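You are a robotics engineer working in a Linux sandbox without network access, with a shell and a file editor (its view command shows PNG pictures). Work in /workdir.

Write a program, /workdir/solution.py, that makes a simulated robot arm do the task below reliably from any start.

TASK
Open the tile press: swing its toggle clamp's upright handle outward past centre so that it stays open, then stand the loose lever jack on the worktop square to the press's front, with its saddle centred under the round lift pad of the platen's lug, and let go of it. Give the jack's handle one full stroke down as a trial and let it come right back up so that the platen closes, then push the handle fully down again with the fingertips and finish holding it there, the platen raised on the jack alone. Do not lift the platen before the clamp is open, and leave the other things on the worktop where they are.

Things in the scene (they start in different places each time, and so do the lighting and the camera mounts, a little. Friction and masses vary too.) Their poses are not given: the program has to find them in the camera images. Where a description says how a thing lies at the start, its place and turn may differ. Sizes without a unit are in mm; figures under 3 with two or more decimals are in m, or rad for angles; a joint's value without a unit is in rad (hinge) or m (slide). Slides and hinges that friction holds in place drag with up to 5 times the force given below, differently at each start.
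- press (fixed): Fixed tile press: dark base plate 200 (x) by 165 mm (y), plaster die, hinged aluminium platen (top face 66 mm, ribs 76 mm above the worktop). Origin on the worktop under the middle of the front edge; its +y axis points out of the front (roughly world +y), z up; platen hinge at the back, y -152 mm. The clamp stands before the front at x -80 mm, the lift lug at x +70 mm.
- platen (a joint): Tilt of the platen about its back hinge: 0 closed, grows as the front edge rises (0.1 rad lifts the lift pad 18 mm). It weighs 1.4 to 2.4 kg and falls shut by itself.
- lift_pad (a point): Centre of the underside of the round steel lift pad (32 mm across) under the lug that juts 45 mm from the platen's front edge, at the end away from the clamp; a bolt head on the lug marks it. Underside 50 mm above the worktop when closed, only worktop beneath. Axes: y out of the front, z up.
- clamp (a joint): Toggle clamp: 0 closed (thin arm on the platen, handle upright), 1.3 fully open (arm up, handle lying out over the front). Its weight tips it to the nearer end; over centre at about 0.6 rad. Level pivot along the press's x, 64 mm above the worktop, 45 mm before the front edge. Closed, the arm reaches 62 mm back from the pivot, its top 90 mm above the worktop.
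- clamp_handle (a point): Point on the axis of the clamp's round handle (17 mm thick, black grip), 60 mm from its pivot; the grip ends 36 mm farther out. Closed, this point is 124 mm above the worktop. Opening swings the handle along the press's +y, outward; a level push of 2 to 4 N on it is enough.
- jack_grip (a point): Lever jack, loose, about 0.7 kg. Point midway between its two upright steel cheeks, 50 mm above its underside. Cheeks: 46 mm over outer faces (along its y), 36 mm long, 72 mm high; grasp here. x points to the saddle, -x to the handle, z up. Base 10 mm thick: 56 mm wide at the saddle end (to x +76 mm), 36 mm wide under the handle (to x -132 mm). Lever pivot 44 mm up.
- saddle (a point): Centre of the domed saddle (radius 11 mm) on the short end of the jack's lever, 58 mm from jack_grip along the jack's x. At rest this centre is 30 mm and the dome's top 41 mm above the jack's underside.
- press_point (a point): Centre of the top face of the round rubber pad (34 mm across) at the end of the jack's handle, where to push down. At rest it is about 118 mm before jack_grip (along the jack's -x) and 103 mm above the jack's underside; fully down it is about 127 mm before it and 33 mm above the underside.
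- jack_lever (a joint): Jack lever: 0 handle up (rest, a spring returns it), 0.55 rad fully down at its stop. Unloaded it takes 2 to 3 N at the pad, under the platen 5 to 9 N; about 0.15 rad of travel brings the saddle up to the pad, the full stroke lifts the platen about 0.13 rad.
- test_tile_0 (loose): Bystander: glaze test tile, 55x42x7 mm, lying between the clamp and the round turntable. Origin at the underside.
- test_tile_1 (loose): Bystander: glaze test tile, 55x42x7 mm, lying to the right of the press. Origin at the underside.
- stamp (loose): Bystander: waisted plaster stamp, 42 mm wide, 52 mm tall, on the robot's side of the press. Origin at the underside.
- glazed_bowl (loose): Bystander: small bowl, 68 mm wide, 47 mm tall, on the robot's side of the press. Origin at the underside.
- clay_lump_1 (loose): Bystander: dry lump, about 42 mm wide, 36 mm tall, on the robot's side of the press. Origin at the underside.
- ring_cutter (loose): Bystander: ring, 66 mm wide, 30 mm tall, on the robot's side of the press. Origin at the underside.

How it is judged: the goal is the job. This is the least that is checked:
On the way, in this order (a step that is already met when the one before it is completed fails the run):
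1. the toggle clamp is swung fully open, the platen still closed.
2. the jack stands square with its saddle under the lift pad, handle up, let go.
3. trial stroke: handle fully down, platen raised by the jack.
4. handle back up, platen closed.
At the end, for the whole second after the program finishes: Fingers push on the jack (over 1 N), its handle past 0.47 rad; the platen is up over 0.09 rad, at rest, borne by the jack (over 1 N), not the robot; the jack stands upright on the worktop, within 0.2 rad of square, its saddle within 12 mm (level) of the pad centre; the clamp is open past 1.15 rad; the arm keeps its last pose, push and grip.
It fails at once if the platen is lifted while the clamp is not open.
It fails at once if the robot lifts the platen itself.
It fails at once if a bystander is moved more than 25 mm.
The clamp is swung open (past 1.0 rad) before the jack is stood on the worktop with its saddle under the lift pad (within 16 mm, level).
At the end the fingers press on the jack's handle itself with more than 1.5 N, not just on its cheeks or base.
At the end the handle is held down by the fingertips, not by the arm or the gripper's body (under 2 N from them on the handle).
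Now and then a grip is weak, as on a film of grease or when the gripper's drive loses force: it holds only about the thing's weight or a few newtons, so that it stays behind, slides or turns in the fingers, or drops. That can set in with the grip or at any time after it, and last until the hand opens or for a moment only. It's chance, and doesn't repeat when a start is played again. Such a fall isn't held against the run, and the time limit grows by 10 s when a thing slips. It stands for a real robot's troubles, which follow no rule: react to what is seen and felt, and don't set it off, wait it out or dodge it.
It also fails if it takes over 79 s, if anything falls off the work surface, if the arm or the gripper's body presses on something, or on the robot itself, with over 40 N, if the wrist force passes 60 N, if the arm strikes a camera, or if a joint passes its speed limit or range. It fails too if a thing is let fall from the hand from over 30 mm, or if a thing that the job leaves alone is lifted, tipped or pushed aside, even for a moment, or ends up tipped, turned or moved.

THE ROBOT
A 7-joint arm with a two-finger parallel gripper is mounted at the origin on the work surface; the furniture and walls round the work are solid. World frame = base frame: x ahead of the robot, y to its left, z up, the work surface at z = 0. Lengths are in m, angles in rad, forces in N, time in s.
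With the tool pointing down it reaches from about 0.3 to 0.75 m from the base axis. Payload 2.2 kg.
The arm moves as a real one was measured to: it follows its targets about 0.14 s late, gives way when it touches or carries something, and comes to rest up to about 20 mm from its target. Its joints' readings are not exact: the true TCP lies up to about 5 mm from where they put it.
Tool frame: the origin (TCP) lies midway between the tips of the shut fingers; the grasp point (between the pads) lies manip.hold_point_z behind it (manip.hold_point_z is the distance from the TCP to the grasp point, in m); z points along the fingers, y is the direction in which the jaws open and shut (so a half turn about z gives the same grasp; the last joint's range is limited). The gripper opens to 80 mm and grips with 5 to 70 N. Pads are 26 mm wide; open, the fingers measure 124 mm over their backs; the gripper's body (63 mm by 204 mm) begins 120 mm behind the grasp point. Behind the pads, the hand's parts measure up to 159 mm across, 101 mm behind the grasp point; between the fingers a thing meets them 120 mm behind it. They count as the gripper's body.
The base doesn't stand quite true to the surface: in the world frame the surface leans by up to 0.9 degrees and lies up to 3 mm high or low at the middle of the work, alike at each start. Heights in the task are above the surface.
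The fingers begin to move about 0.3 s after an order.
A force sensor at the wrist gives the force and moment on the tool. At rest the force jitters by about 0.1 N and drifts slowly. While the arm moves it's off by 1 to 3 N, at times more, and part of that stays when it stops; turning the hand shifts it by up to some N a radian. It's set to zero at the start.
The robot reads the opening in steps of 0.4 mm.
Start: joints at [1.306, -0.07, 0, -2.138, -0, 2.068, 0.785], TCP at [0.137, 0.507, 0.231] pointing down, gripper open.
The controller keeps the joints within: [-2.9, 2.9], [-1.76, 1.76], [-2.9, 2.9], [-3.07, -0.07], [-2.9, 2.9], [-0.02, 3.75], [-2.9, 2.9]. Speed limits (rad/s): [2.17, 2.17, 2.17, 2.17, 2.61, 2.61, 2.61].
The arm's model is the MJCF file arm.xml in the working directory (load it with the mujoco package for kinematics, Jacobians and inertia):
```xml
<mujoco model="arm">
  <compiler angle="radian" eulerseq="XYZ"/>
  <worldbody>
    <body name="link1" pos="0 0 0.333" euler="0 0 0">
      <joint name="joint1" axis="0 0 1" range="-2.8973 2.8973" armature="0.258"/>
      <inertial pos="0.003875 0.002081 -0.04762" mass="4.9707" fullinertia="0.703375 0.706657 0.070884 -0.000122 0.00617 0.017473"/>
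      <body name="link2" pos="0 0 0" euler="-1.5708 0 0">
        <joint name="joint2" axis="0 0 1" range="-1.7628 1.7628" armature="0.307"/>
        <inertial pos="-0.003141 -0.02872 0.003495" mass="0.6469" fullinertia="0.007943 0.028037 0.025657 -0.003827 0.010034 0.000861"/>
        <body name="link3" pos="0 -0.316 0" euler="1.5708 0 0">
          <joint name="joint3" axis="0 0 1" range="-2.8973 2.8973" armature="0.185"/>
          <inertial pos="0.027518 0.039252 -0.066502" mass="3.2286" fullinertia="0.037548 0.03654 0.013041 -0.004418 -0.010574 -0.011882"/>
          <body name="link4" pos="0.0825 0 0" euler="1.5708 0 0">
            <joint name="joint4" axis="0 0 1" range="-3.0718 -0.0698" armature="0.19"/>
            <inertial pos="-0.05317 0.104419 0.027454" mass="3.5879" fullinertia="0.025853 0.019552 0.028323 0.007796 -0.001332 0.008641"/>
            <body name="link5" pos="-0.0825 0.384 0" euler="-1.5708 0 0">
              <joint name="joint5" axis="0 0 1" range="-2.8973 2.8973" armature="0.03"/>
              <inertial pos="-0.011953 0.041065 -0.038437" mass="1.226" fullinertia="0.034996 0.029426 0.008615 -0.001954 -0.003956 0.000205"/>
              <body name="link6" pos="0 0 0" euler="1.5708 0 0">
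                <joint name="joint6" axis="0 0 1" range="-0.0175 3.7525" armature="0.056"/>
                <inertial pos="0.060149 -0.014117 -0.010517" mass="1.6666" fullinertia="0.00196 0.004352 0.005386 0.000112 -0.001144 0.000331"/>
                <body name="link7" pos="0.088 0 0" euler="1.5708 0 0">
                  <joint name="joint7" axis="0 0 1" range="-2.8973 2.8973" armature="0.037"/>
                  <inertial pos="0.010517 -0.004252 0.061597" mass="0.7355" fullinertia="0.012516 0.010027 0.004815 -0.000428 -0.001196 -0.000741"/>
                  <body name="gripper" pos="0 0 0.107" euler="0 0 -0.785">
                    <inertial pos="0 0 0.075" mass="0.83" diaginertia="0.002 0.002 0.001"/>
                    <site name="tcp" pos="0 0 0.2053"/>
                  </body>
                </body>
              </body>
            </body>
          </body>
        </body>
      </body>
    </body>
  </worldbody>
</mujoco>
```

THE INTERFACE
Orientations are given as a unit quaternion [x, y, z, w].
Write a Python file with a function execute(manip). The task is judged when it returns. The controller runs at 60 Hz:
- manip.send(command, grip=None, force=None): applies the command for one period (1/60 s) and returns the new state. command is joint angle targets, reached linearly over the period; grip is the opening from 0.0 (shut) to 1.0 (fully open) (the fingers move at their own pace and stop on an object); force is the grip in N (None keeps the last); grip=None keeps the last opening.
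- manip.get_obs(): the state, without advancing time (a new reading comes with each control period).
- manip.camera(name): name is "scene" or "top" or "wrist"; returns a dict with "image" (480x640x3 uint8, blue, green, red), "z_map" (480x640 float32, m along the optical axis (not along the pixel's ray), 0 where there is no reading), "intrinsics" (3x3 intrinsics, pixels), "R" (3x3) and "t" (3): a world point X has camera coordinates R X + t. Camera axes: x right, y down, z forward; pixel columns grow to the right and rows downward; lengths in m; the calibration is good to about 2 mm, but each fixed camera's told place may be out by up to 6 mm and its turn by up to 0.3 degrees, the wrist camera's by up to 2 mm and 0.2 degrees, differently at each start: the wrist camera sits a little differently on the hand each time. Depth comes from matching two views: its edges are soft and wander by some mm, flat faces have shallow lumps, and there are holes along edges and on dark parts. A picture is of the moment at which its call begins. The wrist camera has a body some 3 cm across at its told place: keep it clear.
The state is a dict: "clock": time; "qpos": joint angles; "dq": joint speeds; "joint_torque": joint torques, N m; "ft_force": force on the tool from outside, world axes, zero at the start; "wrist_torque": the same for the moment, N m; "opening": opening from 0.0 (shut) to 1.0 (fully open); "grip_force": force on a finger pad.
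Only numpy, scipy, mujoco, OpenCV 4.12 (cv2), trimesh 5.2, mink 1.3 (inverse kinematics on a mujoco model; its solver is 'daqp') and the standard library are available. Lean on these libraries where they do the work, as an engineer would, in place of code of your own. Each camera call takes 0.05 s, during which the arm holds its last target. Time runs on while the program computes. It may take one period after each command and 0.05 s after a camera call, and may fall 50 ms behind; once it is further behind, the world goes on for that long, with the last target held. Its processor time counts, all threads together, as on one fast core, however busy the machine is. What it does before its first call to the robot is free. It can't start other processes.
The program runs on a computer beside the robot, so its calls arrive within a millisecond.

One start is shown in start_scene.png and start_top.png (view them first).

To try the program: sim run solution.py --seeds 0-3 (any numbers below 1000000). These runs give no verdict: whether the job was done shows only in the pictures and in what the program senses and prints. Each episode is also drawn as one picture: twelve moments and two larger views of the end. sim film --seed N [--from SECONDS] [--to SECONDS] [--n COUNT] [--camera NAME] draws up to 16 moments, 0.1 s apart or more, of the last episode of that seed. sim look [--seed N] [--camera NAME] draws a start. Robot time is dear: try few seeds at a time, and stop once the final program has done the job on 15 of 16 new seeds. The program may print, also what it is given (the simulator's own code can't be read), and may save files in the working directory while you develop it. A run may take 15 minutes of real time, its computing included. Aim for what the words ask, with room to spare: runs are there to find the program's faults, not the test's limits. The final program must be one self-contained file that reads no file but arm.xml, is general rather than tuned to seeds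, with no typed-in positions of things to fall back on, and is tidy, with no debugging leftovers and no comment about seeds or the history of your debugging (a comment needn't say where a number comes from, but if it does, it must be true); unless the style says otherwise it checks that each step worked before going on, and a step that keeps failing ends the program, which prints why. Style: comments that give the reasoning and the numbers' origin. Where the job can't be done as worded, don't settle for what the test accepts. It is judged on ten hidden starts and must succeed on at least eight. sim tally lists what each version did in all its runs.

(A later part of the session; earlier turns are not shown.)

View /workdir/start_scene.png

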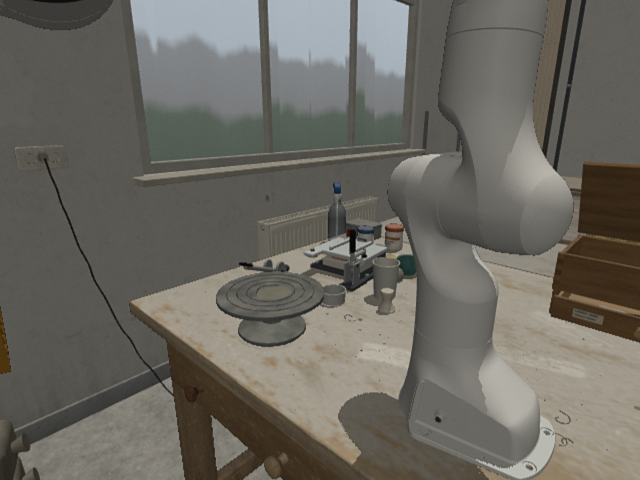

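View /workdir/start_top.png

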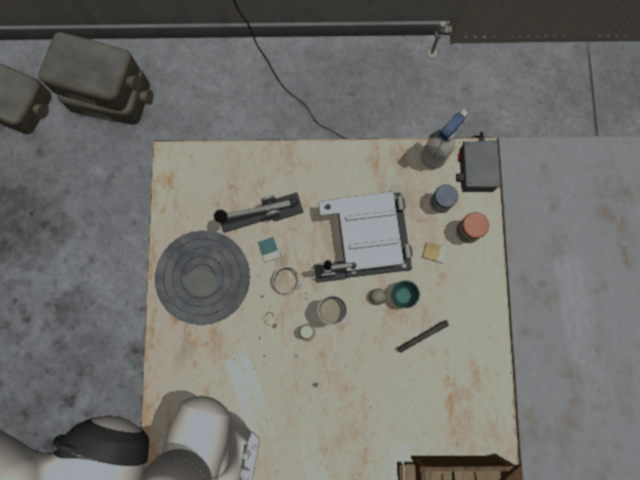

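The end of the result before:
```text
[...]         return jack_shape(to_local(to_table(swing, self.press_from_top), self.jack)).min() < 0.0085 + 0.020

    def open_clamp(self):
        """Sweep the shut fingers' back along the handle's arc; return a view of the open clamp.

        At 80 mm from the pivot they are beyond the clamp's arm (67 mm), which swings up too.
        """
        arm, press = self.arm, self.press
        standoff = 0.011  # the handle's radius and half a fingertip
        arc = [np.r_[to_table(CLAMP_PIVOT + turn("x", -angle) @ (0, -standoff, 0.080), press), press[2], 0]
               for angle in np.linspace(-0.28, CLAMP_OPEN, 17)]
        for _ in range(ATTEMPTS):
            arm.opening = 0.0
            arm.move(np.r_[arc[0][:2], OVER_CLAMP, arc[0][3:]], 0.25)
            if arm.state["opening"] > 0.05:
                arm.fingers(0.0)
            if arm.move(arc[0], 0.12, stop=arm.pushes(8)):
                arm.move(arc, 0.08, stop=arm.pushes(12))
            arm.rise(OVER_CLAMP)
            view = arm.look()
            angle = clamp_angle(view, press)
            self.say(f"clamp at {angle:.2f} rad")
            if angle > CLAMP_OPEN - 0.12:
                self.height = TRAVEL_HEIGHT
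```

```bash
cd /workdir && cat solution.py
```

```bash
cd /workdir && sim tally; ls; ls pics | tail -30
```

```text
"""Open the tile press's clamp, stand the jack under the lift pad and work its handle.

The top camera finds the press and the jack roughly, and the wrist camera measures them
from close by. The jack is carried just above the worktop, along a path planned round
the other things, so that if it slips it lands upright and can be picked up again.

Positions are table coordinates: world x and y, and the height above the worktop's plane.
A thing's pose is (x, y, yaw), followed by (height, pitch, roll) if it may be off the
worktop. The hand's pose is (x, y, height, yaw, pitch) of the TCP, fingers down; its yaw
is the direction of the side that carries the wrist camera.
"""
from collections import deque
from itertools import product

import cv2
import mink
import mujoco
import numpy as np
from scipy import ndimage, sparse
from scipy.optimize import least_squares
from scipy.sparse.csgraph import dijkstra
from scipy.spatial.transform import Rotation

DT = 1 / 60

# Points of the press, in its own frame. The bolt head's y and z were measured in wrist
# pictures; the rest is from the task's description.
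BOLT = np.array([0.070, 0.025, 0.070])
CLAMP_PIVOT = np.array([-0.080, 0.045, 0.064])
CLAMP_OPEN = 1.3
HINGE_Y = -0.152
PLATEN_UP = 0.065  # half its full lift: the top camera tells its tilt only to about 0.02 rad

# Points of the jack, in its own frame (origin on the worktop under jack_grip).
GRIP = np.array([0.0, 0.0, 0.050])
SADDLE = np.array([0.058, 0.0, 0.030])
TAIL = np.array([-0.132, 0.0, 0.0])
NOSE = np.array([0.076, 0.0, 0.0])
LEVER_PIVOT = np.array([0.0, 0.0, 0.044])
LEVER_STOP = 0.55
PUSH_POINT = np.array([-0.114, 0.0, 0.102])  # a little inside the pad's centre: it stays over the base
ROD_POINT = np.array([-0.075, 0.0, 0.075])   # on the axis of the handle's rod, measured in wrist pictures

OVER_CLAMP = 0.20      # the fingertips clear the upright clamp handle (160 mm)
TRAVEL_HEIGHT = 0.16   # they clear the open clamp's arm (about 135 mm) and the jack (110 mm)
CARRY_HEIGHT = 0.022   # the jack clears a tile (7 mm) and stays upright if it falls
SLIDE_HEIGHT = 0.003   # the saddle (41 mm) passes under the pad (50 mm) with 6 mm to spare
APPROACH = 0.065       # the carry ends this far back from the final pose, the base 27 mm off the lug
JAW_SPAN = 0.080
GRIP_FORCE = 65        # the jack's weight acts off the grip, so the pads must hold a moment too
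ATTEMPTS = 5
JACK_ATTEMPTS = 8      # several grips in a row may be weak


class Failure(Exception):
    """A step could not be done; the message says why."""


# --------------------------------------------------------------------------- geometry

def norm(v):
    return np.sqrt(np.einsum("...i,...i", v, v))


def wrap(angle):
    return (angle + np.pi) % (2 * np.pi) - np.pi


def turn(axes, angles):
    return Rotation.from_euler(axes, angles).as_matrix()


def frame(pose):
    x, y, yaw, height, pitch, roll = np.r_[pose, np.zeros(6 - len(pose))]
    return np.array([x, y, height]), turn("ZYX", [yaw, pitch, roll])


def to_table(points, pose):
    origin, axes = frame(pose)
    return np.asarray(points) @ axes.T + origin


def to_local(points, pose):
    origin, axes = frame(pose)
    return (points - origin) @ axes


def levelled(points, plane):
    """World points in table coordinates, for the worktop z = plane . (x, y, 1)."""
    height = (points[..., 2] - points[..., :2] @ plane[:2] - plane[2])[..., None]
    return np.concatenate([points[..., :2] + height * plane[:2], height], -1)


def unlevelled(points, plane):
    xy = points[..., :2] - points[..., 2:] * plane[:2]
    return np.concatenate([xy, points[..., 2:] + (xy @ plane[:2] + plane[2])[..., None]], -1)


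# Shapes are signed distances to solids whose sizes are written in mm. Sizes that the task's
# description doesn't give were measured in wrist depth pictures.

def box(p, low, high):
    d = np.maximum(np.subtract(low, p), p - high)
    return norm(np.maximum(d, 0)) + np.minimum(d.max(-1), 0)


def rod(p, a, b, radius):
    p, axis = p - a, np.subtract(b, a)
    return norm(p - np.clip(p @ axis / (axis @ axis), 0, 1)[..., None] * axis) - radius


def disc(p, a, b, radius):
    p, axis = p - a, np.subtract(b, a)
    length = norm(axis)
    along = p @ axis / length
    across = norm(p - along[..., None] * axis / length)
    return box(np.stack([along, across], -1), (0, -radius), (length, radius))


def jack_shape(points):
    """Distance (m) from points in the jack's frame to the jack, handle up.

    The base goes on downward, or a fit could lay the shape's underside on the real top face.
    """
    p = 1000 * points
    p[..., 1] = np.abs(p[..., 1])
    return np.min([
        box(p, (-132, -18, -40), (0, 18, 10)), box(p, (-4, -28, -40), (76, 28, 10)),    # base
        box(p, (-18, 17, 0), (18, 23, 54)), disc(p, (0, 17, 54), (0, 23, 54), 18),      # cheeks
        rod(p, (0, 0, 44), (0, 17, 44), 6),                                             # pin
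        rod(p, (0, 0, 44), (-112, 0, 90), 6), rod(p, (0, 0, 44), (52, 0, 28), 6),       # lever
        norm(p - (58, 0, 30)) - 11,                                                     # saddle
        disc(p, (-118, 0, 103), (-121.5, 0, 93.6), 17)], 0) / 1000                      # pad


def press_shape(points):
    """Distance (m) from points in the press's frame to the press, clamp closed."""
    p = 1000 * points
    pair = np.concatenate([np.abs(p[..., :1]), p[..., 1:]], -1)
    return np.min([
        box(p, (-100, -165, 0), (100, 0, 12)), box(p, (-90, -140, 0), (90, 0, 66)),     # plate, platen
        box(p, (52, 0, 50), (88, 45, 66)), disc(p, (70, 25, 60), (70, 25, 70), 7),      # lug, bolt
        box(pair, (30, -135, 60), (40, -13, 76)), box(pair, (45, -162, 0), (75, -142, 66)),  # ribs, hinges
        box(p, (-104, 0, 0), (-55, 78, 12)), box(p, (-97, 30, 0), (-62, 60, 70)),       # clamp's foot
        box(p, (-85, -20, 78), (-75, 45, 90)), rod(p, (-80, 45, 70), (-80, 45, 152), 8.5)], 0) / 1000


# ------------------------------------------------------------------------- perception

AREA = np.array([[0.2, -0.6], [0.85, 0.4]])  # the ground ahead of the arm that is mapped
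SEARCH_CELL = 0.004
MAP_CELL = 0.002
CEILING = 0.14  # higher points are ignored: they may be the fingers


class View:
    """One picture as points in table coordinates, levelled on the worktop seen in it."""

    def __init__(self, manip, camera):
        self.shot = shot = manip.camera(camera)
        noise = 0.002 if camera == "wrist" else 0.005  # about twice the scatter on the worktop
        depth, K = shot["z_map"], shot["intrinsics"]
        v, u = np.nonzero(depth)
        z = depth[v, u]
        rays = np.stack([(u - K[0, 2]) / K[0, 0], (v - K[1, 2]) / K[1, 1], np.ones(len(z))], -1)
        world = (rays * z[:, None] - shot["t"]) @ shot["R"]

        near = world[::13]
        near = near[(np.abs(near[:, 2]) < 0.03) & ((near[:, :2] > AREA[0]) & (near[:, :2] < AREA[1])).all(1)]
        if len(near) < 300:
            raise Failure(f"the {camera} camera doesn't see the worktop")
        A, inliers = np.c_[near[:, :2], np.ones(len(near))], slice(None)
        for band in (6, 4, 3, 2, 1.5, 1, 1):
            self.plane = np.linalg.lstsq(A[inliers], near[inliers, 2], rcond=None)[0]
            inliers = np.abs(near[:, 2] - A @ self.plane) < band * noise

        # Soft depth edges hang points in the air between a thing and what is behind it;
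        # they show as steep steps between neighbouring pixels.
        square = np.ones((3, 3), np.uint8)
        step = cv2.dilate(depth, square) - cv2.erode(np.where(depth > 0, depth, np.float32(9)), square)
        self.all_points = levelled(world, self.plane)
        self.points = self.all_points[step[v, u] < 9 * z / K[0, 0] + noise]

    def brightness(self, points):
        pixels = (unlevelled(points, self.plane) @ self.shot["R"].T + self.shot["t"]) @ self.shot["intrinsics"].T
        grey = cv2.cvtColor(self.shot["image"], cv2.COLOR_BGR2GRAY).astype(np.float32)
        return cv2.remap(grey, (pixels[..., :2] / pixels[..., 2:]).astype(np.float32), None, cv2.INTER_LINEAR)


def height_map(points, cell):
    """The highest point in each cell of AREA; -inf where nothing was seen."""
    heights = np.full(np.round((AREA[1] - AREA[0]) / cell).astype(int), -np.inf)
    cells = np.floor((points[:, :2] - AREA[0]) / cell).astype(int)
    inside = ((cells >= 0) & (cells < heights.shape)).all(1)
    np.maximum.at(heights, tuple(cells[inside].T), points[inside, 2])
    return heights


def cell_centres(grid, cell):
    return np.dstack([AREA[0] + (np.dstack(np.indices(grid.shape)) + 0.5) * cell, np.zeros(grid.shape)])


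def without_specks(mask, least_cells):
    labels = ndimage.label(mask, np.ones((3, 3)))[0]
    return mask & (np.bincount(labels.ravel())[labels] >= least_cells)


def morph(mask, operation, cells):
    kernel = cv2.getStructuringElement(cv2.MORPH_ELLIPSE, (cells, cells))
    return cv2.morphologyEx(mask.astype(np.uint8), operation, kernel) > 0


class Finder:
    """Finds a shape anywhere on the worktop by matching turned copies of its height map."""

    def __init__(self, name, shape, radius, yaws):
        self.name, self.half = name, int(radius / SEARCH_CELL)
        across, up = np.arange(-self.half, self.half + 1) * SEARCH_CELL, np.arange(0, CEILING, SEARCH_CELL)
        solid = shape(np.stack(np.meshgrid(across, across, up, indexing="ij"), -1)) < 0.001
        heights = (solid * up).max(-1).astype(np.float32)
        # The mask takes in a rim of bare worktop, so that bigger things don't match.
        mask = ndimage.binary_dilation(heights > 0, iterations=4).astype(np.float32)
        heights = cv2.GaussianBlur(heights, (0, 0), 1.2)
        self.templates = []
        for yaw in yaws:
            warp = cv2.getRotationMatrix2D((self.half, self.half), np.degrees(yaw), 1)
            self.templates.append((yaw, *(cv2.warpAffine(a, warp, a.shape) for a in (heights, mask))))

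    def find(self, heights):
        heights = cv2.GaussianBlur(np.pad(heights, self.half).astype(np.float32), (0, 0), 1.0)
        best, pose = 0.0, None
        for yaw, template, mask in self.templates:
            # 1 - (squared error) / (squared template): 1 is a perfect match, 0 is bare worktop.
            score = (2 * cv2.matchTemplate(heights, template * mask, cv2.TM_CCORR)
                     - cv2.matchTemplate(heights ** 2, mask, cv2.TM_CCORR)) / (template ** 2 * mask).sum()
            cell = np.unravel_index(score.argmax(), score.shape)
            if score[cell] > best:
                best, pose = score[cell], np.r_[AREA[0] + (np.array(cell) + 0.5) * SEARCH_CELL, yaw]
        if best < 0.4:
            raise Failure(f"the {self.name} can't be found standing on the worktop")
        return pose


def search_map(view):
    """A height map with small holes filled: thin, dark things like the jack are full of them."""
    heights = height_map(view.all_points[view.all_points[:, 2] < CEILING], SEARCH_CELL)
    for _ in range(2):
        heights = np.where(np.isfinite(heights), heights, ndimage.maximum_filter(heights, 3))
    return np.maximum(heights, 0)


def slender_things(view, press):
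    """A search map without the press and other broad things, whose edges can pass for the jack."""
    heights = search_map(view)
    broad = morph(morph(heights > 0.04, cv2.MORPH_CLOSE, 3), cv2.MORPH_OPEN, 19)
    p = 1000 * to_local(cell_centres(heights, SEARCH_CELL), press)[..., :2]
    from_press = np.min([box(p, (-110, -180), (110, 0)), box(p, (52, 0), (88, 45)), box(p, (-104, 0), (-55, 78))], 0)
    return np.where(morph(broad, cv2.MORPH_DILATE, 5) | (from_press < 12), 0, heights)


def fit(points, shape, pose):
    """Refine a pose so that the points near the shape lie on it; None if they don't."""
    # Above a tile (7 mm) but below the top of the jack's base (10 mm).
    points = points[(points[:, 2] > 0.0085) & (points[:, 2] < CEILING) & (norm(points[:, :2] - pose[:2]) < 0.2)]
    points = points[::max(1, len(points) // 6000)]

    def refine(pose, free, reach, softness):
        near = points[shape(to_local(points, pose)) < reach]
        if len(near) < 100:
            return pose
        near, fixed = near[::max(1, len(near) // 800)], pose[free:]
        result = least_squares(lambda x: shape(to_local(near, np.r_[x, fixed])), pose[:free], loss="cauchy",
                               f_scale=softness, x_scale=[1, 1, 10, 1, 10, 10][:free], ftol=1e-3, max_nfev=15)
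        return np.r_[result.x, fixed]

    # First only x, y and yaw: a far-off start could otherwise be made up for by tilting.
    pose = refine(pose, 3, 0.025, 0.005)
    # A long shape can settle at a wrong place along its length, so that is searched.
    shifts = np.arange(-0.08, 0.081, 0.005)[:, None] * (1, 0, 0)
    hits = np.exp(-(shape(to_local(points[::4], pose) - shifts[:, None]) / 0.002) ** 2).sum(1)
    pose[:2] = to_table(shifts[hits.argmax()], pose[:3])[:2]
    pose = refine(refine(pose, len(pose), 0.012, 0.003), len(pose), 0.006, 0.0015)
    # In a wrong fit part of the thing lies beside the shape instead of on it.
    distances = np.abs(shape(to_local(points, pose)))
    return pose if np.sum(distances < 0.003) > max(200, 0.85 * np.sum(distances < 0.016)) else None


def centre_on_bolt(view, press):
    """Shift the press's pose to put its bolt head where the picture has it (a dark disc)."""
    step = 0.0005
    grid = np.arange(-48, 49) * step
    patch = np.stack(np.meshgrid(grid, grid, [0.0], indexing="ij"), -1)[:, :, 0]
    template = (norm(patch[24:-24, 24:-24]) > 0.007).astype(np.float32)
    # On a log scale a shadow doesn't change the bolt's contrast.
    score = cv2.matchTemplate(np.log1p(view.brightness(to_table(patch + BOLT, press))), template,
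                              cv2.TM_CCOEFF_NORMED)
    if score.max() < 0.5:
        raise Failure("the bolt head on the lug can't be seen")
    shift = (np.array(np.unravel_index(score.argmax(), score.shape)) - 24) * step
    return np.r_[to_table(np.r_[shift, 0], press)[:2], press[2]]


def clamp_angle(view, press):
    """The angle at which most points lie on the handle's outer end (beyond the clamp's arm)."""
    p = 1000 * (to_local(view.points, press) - CLAMP_PIVOT)
    p = p[(np.abs(p[:, 0]) < 12) & (norm(p) > 72) & (norm(p) < 100)]
    angles = np.arange(-0.1, 1.5, 0.02)
    votes = [np.exp(-(rod(p, (0, 0, 0), (0, 88 * np.sin(a), 88 * np.cos(a)), 8.5) / 2) ** 2).sum() for a in angles]
    if max(votes) < 15:
        raise Failure("the clamp's handle can't be seen")
    return angles[np.argmax(votes)]


def handle_angle(view, jack):
    """How far the jack's lever is from its rest, by the slope of the handle's rod."""
    p = to_local(view.points, jack) - LEVER_PIVOT
    p = p[(np.abs(p[:, 0] + 0.06) < 0.03) & (np.abs(p[:, 1]) < 0.003) & (np.abs(p[:, 2] - 0.02) < 0.04)]
    if len(p) < 30:
        raise Failure("the jack's handle can't be seen")
    return np.median(np.arctan2(46, 112) - np.arctan2(p[:, 2] - 0.006, -p[:, 0]))  # as in jack_shape
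< truncated lines 321-715 >
...k along the handle's arc; return a view of the open clamp.

        At 80 mm from the pivot they are beyond the clamp's arm (67 mm), which swings up too.
        """
        arm, press = self.arm, self.press
        standoff = 0.011  # the handle's radius and half a fingertip
        arc = [np.r_[to_table(CLAMP_PIVOT + turn("x", -angle) @ (0, -standoff, 0.080), press), press[2], 0]
               for angle in np.linspace(-0.28, CLAMP_OPEN, 17)]
        for _ in range(ATTEMPTS):
            arm.opening = 0.0
            arm.move(np.r_[arc[0][:2], OVER_CLAMP, arc[0][3:]], 0.25)
            if arm.state["opening"] > 0.05:
                arm.fingers(0.0)
            if arm.move(arc[0], 0.12, stop=arm.pushes(8)):
                arm.move(arc, 0.08, stop=arm.pushes(12))
            arm.rise(OVER_CLAMP)
            view = arm.look()
            angle = clamp_angle(view, press)
            self.say(f"clamp at {angle:.2f} rad")
            if angle > CLAMP_OPEN - 0.12:
                self.height = TRAVEL_HEIGHT
                return view
        raise Failure("the clamp doesn't stay open")

    # The jack

    def plan_place(self, views):
        """Measure the lift pad, the jack and what lies about, and choose how the jack will stand."""
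        arm = self.arm
        # The pad is measured from low down and with the hand turned as it will be when it puts
        # the jack in, so that the camera's and the joints' errors are much the same both times.
        arm.opening = 1.0
        arm.move(np.r_[to_table((BOLT[0], 0.11, self.height), self.press), self.square_yaw() + self.flip, 0], 0.15)
        place_view = arm.look()
        self.press = centre_on_bolt(place_view, self.press)
        jack_view = self.find_jack()
        self.worktop = Worktop(self.top, views + [jack_view, place_view], self.jack)
        self.skew, self.way_in = choose_stance(self.worktop, self.press)
        if self.skew:
            self.say(f"something lies at the jack's place: it will stand {self.skew:+.2f} rad from square")

    def unwrapped(self, yaw):
        """A jack yaw within the range that the wrist covers with this run's flip."""
        middle = self.square_yaw() + np.pi / 2 - self.flip
        return middle + wrap(yaw - middle)

    def find_jack(self):
        """Measure the jack from straight above its grip, with the hand turned to grasp it."""
        arm = self.arm
        for _ in range(ATTEMPTS):
            arm.move(np.r_[self.jack[:2], self.height, self.unwrapped(self.jack[2]) + self.flip, 0], 0.3)
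            view = arm.look()
            # After a slip it may have turned or bounced aside, so other starts are tried too.
            starts = (np.r_[to_table((0, aside, 0), self.jack[:3])[:2], self.jack[2] + turned, 0, 0, 0]
                      for turned, aside in product((0, 0.4, -0.4), (0, 0.03, -0.03)))
            fits = (fit(view.points, jack_shape, start) for start in starts)
            jack = next((pose for pose in fits if pose is not None), None)
            if jack is None:
                continue
            jack[2] = self.unwrapped(jack[2])
            self.jack = jack
            if norm((jack[:3] - np.r_[arm.pose[:2], arm.pose[3] - self.flip]) * TURN_LENGTH) < 0.025:
                return view
        raise Failure("the wrist camera doesn't find the jack standing where it should be")

    def saddle_offset(self):
        """Level distance from the saddle to the lift pad's centre."""
        return norm((to_table(SADDLE, self.jack) - to_table(BOLT, self.press))[:2])

    def jack_in_place(self, slack):
        """Whether the jack stands flat and within slack (m) of where it was meant to."""
        wanted = stance(self.press, self.skew)
        miss = norm((to_table(SADDLE, self.jack) - to_table(SADDLE, wanted))[:2])
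        return miss < slack and abs(self.jack[2] - wanted[2]) < 0.025 and np.abs(self.jack[4:]).max() < 0.035

    def park_jack(self):
        """Stand the jack at the start of its way in, its saddle still clear of the lug."""
        entry = drawn_back(stance(self.press, self.skew), *self.way_in)
        for _ in range(JACK_ATTEMPTS):
            self.move_jack(entry)
            self.find_jack()
            if norm((self.jack[:3] - entry) * TURN_LENGTH) < 0.015:
                return
        raise Failure("the jack can't be moved out of the clamp's way")

    def place_jack(self):
        for _ in range(JACK_ATTEMPTS):
            self.move_jack(stance(self.press, self.skew))
            view = self.find_jack()
            if self.saddle_offset() > 0.03:
                self.say(f"the saddle is still {1000 * self.saddle_offset():.0f} mm from the pad")
                continue
            # The jack and the bolt are in one picture now, so the camera's errors drop out.
            self.press = centre_on_bolt(view, self.press)
            self.say(f"jack let go: saddle {1000 * self.saddle_offset():.1f} mm from the pad's centre, "
                     f"{self.jack[2] - self.square_yaw():+.3f} rad from square")
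            if self.jack_in_place(0.004):
                return
        raise Failure("the jack doesn't come to stand under the lift pad")

    def move_jack(self, goal):
        """One try at bringing the jack to a pose on its way in. Ends with the hand open above it."""
        arm = self.arm
        opening = self.worktop.widest_opening(self.jack)
        if opening is None:
            self.drag_clear()
            return
        final = stance(self.press, self.skew)
        entry = drawn_back(final, *self.way_in)
        # A jack that is by the lug already mustn't be raised: its saddle would lift the platen.
        by_lug = self.saddle_offset() < 0.05
        if not by_lug:
            yaw_limits = np.array([-1.9, 3.2]) - self.flip  # these hand yaws keep the last joint in range
            path = self.worktop.route(self.jack[:3], drawn_back(final, APPROACH, self.way_in[1]), yaw_limits)
        if self.grasp(GRIP, 0.046, opening):
            if by_lug:
                self.slide(self.jack[:3], goal)
            elif self.carry(path) and arm.move(self.hand_for(entry, CARRY_HEIGHT), 0.08, stop=self.load_changes()):
                self.slide(entry, goal)
            self.set_down()
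            opening = self.worktop.widest_opening(self.jack) or 0.7
        self.let_go(opening)

    def drag_clear(self):
        """Drag the jack out of a tight place by its handle's rod, which is thinner and higher up."""
        self.say("no room for the fingers beside the cheeks: the jack is dragged clear")
        shift = self.worktop.way_out(self.jack)
        opening = 0.030 / JAW_SPAN
        if self.grasp(ROD_POINT + (0, 0, 0.006), 0.012, opening):
            self.arm.move(self.arm.pose + np.r_[shift, 0, 0], 0.05, stop=self.arm.pushes(15))
            self.jack = self.jack_in_hand()
        self.let_go(opening)

    def let_go(self, opening):
        self.arm.fingers(opening)
        self.arm.rise(self.height)
        if opening < 1:
            self.arm.fingers(1.0)

    def hand_for(self, jack, height):
        """The hand's pose that puts the held jack level at a pose and height."""
        offset, pitch = self.held
        return np.r_[to_table(offset + (0, 0, height), jack[:3]), jack[2] + self.flip, pitch]

    def jack_in_hand(self):
        """Where the held jack is if it hasn't moved in the fingers."""
        hand = self.arm.where()
        yaw = hand[3] - self.flip
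        origin = hand[:3] - to_table(self.held[0], (0, 0, yaw))
        return np.r_[origin[:2], yaw, origin[2], 0, 0]

    def grasp(self, point, width, opening):
        """Come down with the given opening and close on a part of the jack of a known width."""
        arm = self.arm
        if abs(arm.state["opening"] - opening) > 0.05:
            arm.fingers(opening)
        # How the jack is held: the TCP in the jack's frame, and the hand's pitch that levels it.
        self.held = (point - (0, 0, self.manip.hold_point_z), 0.0)
        hand = np.r_[to_table(point, self.jack) - (0, 0, self.manip.hold_point_z), self.jack[2] + self.flip, 0]
        if not arm.move([np.r_[hand[:2], arm.pose[2], hand[3:]], hand], 0.12, stop=arm.pushes(12)):
            self.say("the fingers met something on the way down")
            return False
        arm.settle()
        arm.tare()
        arm.fingers(0.0)
        closed = JAW_SPAN * arm.state["opening"]
        if not width - 0.008 < closed < width + 0.004:  # the pads give by some mm
            self.say(f"the fingers closed to {1000 * closed:.0f} mm instead of {1000 * width:.0f}")
            return False
        return True

    def still_aloft(self):
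        """Measure how the jack sits in the fingers; False if it has slipped down or turned."""
        view = self.arm.look()
        hand, expected = self.arm.where(), self.jack_in_hand()
        hand[:3] = levelled(unlevelled(hand[:3], self.arm.plane), view.plane)
        # The fingers are left out of the fit; so is the jack's roll, which the pads fix.
        p = np.abs(to_local(view.points, hand[[0, 1, 3]]))
        jack = fit(view.points[(p[:, 0] > 0.02) | (p[:, 1] < 0.02)], jack_shape, expected[:5])
        if jack is None or abs(jack[4]) > 0.12 or to_table([NOSE, TAIL], jack)[:, 2].min() < 0.012:
            self.say("the jack has slipped")
            return False
        self.held = (to_local(hand[:3], jack), hand[4] - np.cos(self.flip) * jack[4])
        return True

    def carry(self, path):
        """Lift the jack a little and take it along path; False if it slips on the way."""
        arm = self.arm
        arm.move(self.hand_for(path[0], CARRY_HEIGHT), 0.06)
        if not self.still_aloft():
            return False
        for a, b in zip(path, path[1:]):
            # Over a tile go slowly, so that a slip is felt before the tile is dragged, and look
            # often, as a jack that only tips onto its tail hardly changes the wrist force.
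            gap = self.worktop.clearance(self.worktop.anything, np.linspace(a, b, 20), BASE_OUTLINE).min()
            pace, legs = (0.07, int(norm((b - a) * TURN_LENGTH) / 0.07) + 1) if gap < 0.002 else (0.12, 1)
            for goal in np.linspace(a, b, legs + 1)[1:]:
                if not self.carry_to(goal, pace):
                    return False
        return True

    def carry_to(self, goal, pace):
        for _ in range(ATTEMPTS):
            arrived = self.arm.move(self.hand_for(goal, CARRY_HEIGHT), pace, pace / TURN_LENGTH[2],
                                    stop=self.load_changes())
            if not self.still_aloft():
                return False
            if arrived:
                return True
        self.say("the jack keeps meeting something")
        return False

    def load_changes(self):
        """A stop condition: half of the jack's 7 N is no longer carried, or it has met something."""
        arm = self.arm
        start = arm.force()
        return lambda: arm.force()[2] - start[2] > 3.5 or norm(arm.force() - start) > 8

    def slide(self, start, final):
        """Bring the jack to just above the worktop and move it in under the pad."""
        arm = self.arm
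        if arm.move(self.hand_for(start, SLIDE_HEIGHT), 0.05, stop=arm.pushes(14)):
            arm.settle()
            if arm.move(self.hand_for(final, SLIDE_HEIGHT), 0.05, 0.3, stop=arm.pushes(12)):
                arm.settle(tolerance=0.0005)

    def set_down(self):
        """Lower the hand until the worktop bears the jack's weight."""
        arm = self.arm
        drop = max(self.jack_in_hand()[3], 0) + 0.006
        arm.move(arm.pose - (0, 0, drop, 0, 0), 0.025, stop=lambda: arm.force()[2] > 0, ease=0.25)
        self.jack = self.jack_in_hand()

    # The strokes

    def fingertip(self, lever):
        """The hand's pose with the shut fingertips on the rubber pad, at a lever angle."""
        point = LEVER_PIVOT + turn("y", -lever) @ (PUSH_POINT - LEVER_PIVOT)
        return np.r_[to_table(point, self.jack[:3]), self.jack[2] + self.flip, 0]

    def hover(self, gap=0.015):
        return self.fingertip(0) + (0, 0, gap, 0, 0)

    def arc(self, start, end):
        return [self.fingertip(lever) for lever in np.linspace(start, end, 12)]

    def lever_angle(self):
        """The lever's angle by the height of the fingertips on it; 5 mm of error are 0.04 rad."""
        levers = np.linspace(0.8, -0.2, 6)
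        return np.interp(self.arm.where()[2], [self.fingertip(lever)[2] for lever in levers], levers)

    def platen_angle(self):
        return platen_tilt(View(self.manip, "top"), self.press_from_top) - self.platen_shut

    def stroke_down(self, name):
        """Push the handle along its arc to its stop and hold it there."""
        arm = self.arm
        for _ in range(ATTEMPTS):
            arm.opening = 0.0
            arm.move(self.hover(0.04), 0.15)
            if arm.state["opening"] > 0.05:
                arm.fingers(0.0)
            arm.tare()
            # Short of the stop the push is the platen's load; the stop is felt as 4 N more.
            if arm.move([self.hover()] + self.arc(0, LEVER_STOP - 0.11), 0.05, stop=arm.pushes(22)):
                load = arm.force()[2]
                arm.move(self.arc(LEVER_STOP - 0.11, LEVER_STOP + 0.15), 0.02, ease=0.2,
                         stop=lambda: arm.force()[2] > (load + 4 if self.lever_angle() > LEVER_STOP - 0.05 else 22))
            arm.hold(0.4)
            lever, push, platen = self.lever_angle(), arm.force()[2], self.platen_angle()
            self.say(f"{name}: handle at {lever:.2f} rad under {push:.1f} N, platen at {platen:.2f} rad")
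            if lever > LEVER_STOP - 0.06 and push > 5 and platen > PLATEN_UP:
                return
            self.stroke_up()
        raise Failure(f"the {name} doesn't raise the platen")

    def stroke_up(self):
        """Let the handle right up; see that it and the platen are back and the jack hasn't crept."""
        arm = self.arm
        arm.move(self.arc(np.clip(self.lever_angle(), 0, LEVER_STOP), 0) + [self.hover(0.03)], 0.06)
        for _ in range(ATTEMPTS):
            view = arm.look_at(to_table((-0.03, 0, 0), self.jack), self.jack[2] + self.flip, self.height)
            handle, platen = handle_angle(view, self.jack[:3]), self.platen_angle()
            self.say(f"let up: handle at {handle:.2f} rad, platen at {platen:.2f} rad")
            if handle < 0.06 and platen < PLATEN_UP:
                break
        else:
            raise Failure("the handle and the platen don't come back when the handle is let go")
        jack = fit(view.points, jack_shape, self.jack)
        self.jack = self.jack if jack is None else jack
        if jack is None or not self.jack_in_place(0.006):
            self.say("the jack has crept")
            arm.fingers(1.0)
            self.find_jack()
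            self.place_jack()


def execute(manip):
    try:
        Job(manip).run()
    except Failure as failure:
        print(f"Stopped: {failure}.")
```

```text
version 1, cap0.py: 2 runs, on seeds 0-1; peak wrist force 0 N, highest fall 0 mm, largest shift of a thing to be left alone 0 mm
version 2, cap1.py: 2 runs, on seeds 0,7; peak wrist force 2 N, highest fall 0 mm, largest shift of a thing to be left alone 0 mm
version 3, cap2.py: 36 runs, on seeds 2-25,107,110,126,144,154-155,160,162,171,173,187,192; peak wrist force 0 N, highest fall 0 mm, largest shift of a thing to be left alone 0 mm
version 4, dev.py: 2 runs, on seeds 2,4; peak wrist force 13 N, highest fall 0 mm, largest shift of a thing to be left alone 0 mm
version 5, dev.py: 4 runs, on seeds 7-8,23-24; peak wrist force 14 N, highest fall 0 mm, largest shift of a thing to be left alone 0 mm
version 6, dev.py: 4 runs, on seeds 126,144,160,162; peak wrist force 15 N, highest fall 0 mm, largest shift of a thing to be left alone 0 mm
version 7, devinj.py: 2 runs, on seeds 13,160; peak wrist force 9 N, highest fall 1 mm, largest shift of a thing to be left alone 0 mm
version 8, devinj.py: 2 runs, on seeds 20,160; peak wrist force 14 N, highest fall 2 mm, largest shift of a thing to be left alone 0 mm
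The program as it stands hasn't run.
arm.xml
armsim.py
byst.py
c2.txt
c3.txt
cap0.py
cap1.py
cap2.py
d
dev.py
devinj.py
ed.py
geo.py
geo2.py
idn.py
idn2.py
inj.py
lg.py
looks.txt
m.png
m0.png
m1.png
mk.sh
ov.py
per.py
pics
show.py
solution.py
start_scene.png
start_top.png
t1.py
t10.py
t11.py
t2.py
t3.py
t4.py
t5.py
t6.py
t7.py
t8.py
t9.py
tail.py
vz.py
look_72.png
look_73.png
look_74.png
look_75.png
look_76.png
look_77.png
look_78.png
look_79.png
look_8.png
look_80.png
look_81.png
look_82.png
look_83.png
look_84.png
look_85.png
look_86.png
look_87.png
look_88.png
look_89.png
look_9.png
look_90.png
look_91.png
look_92.png
look_93.png
look_94.png
look_95.png
look_96.png
look_97.png
look_98.png
look_99.png
```

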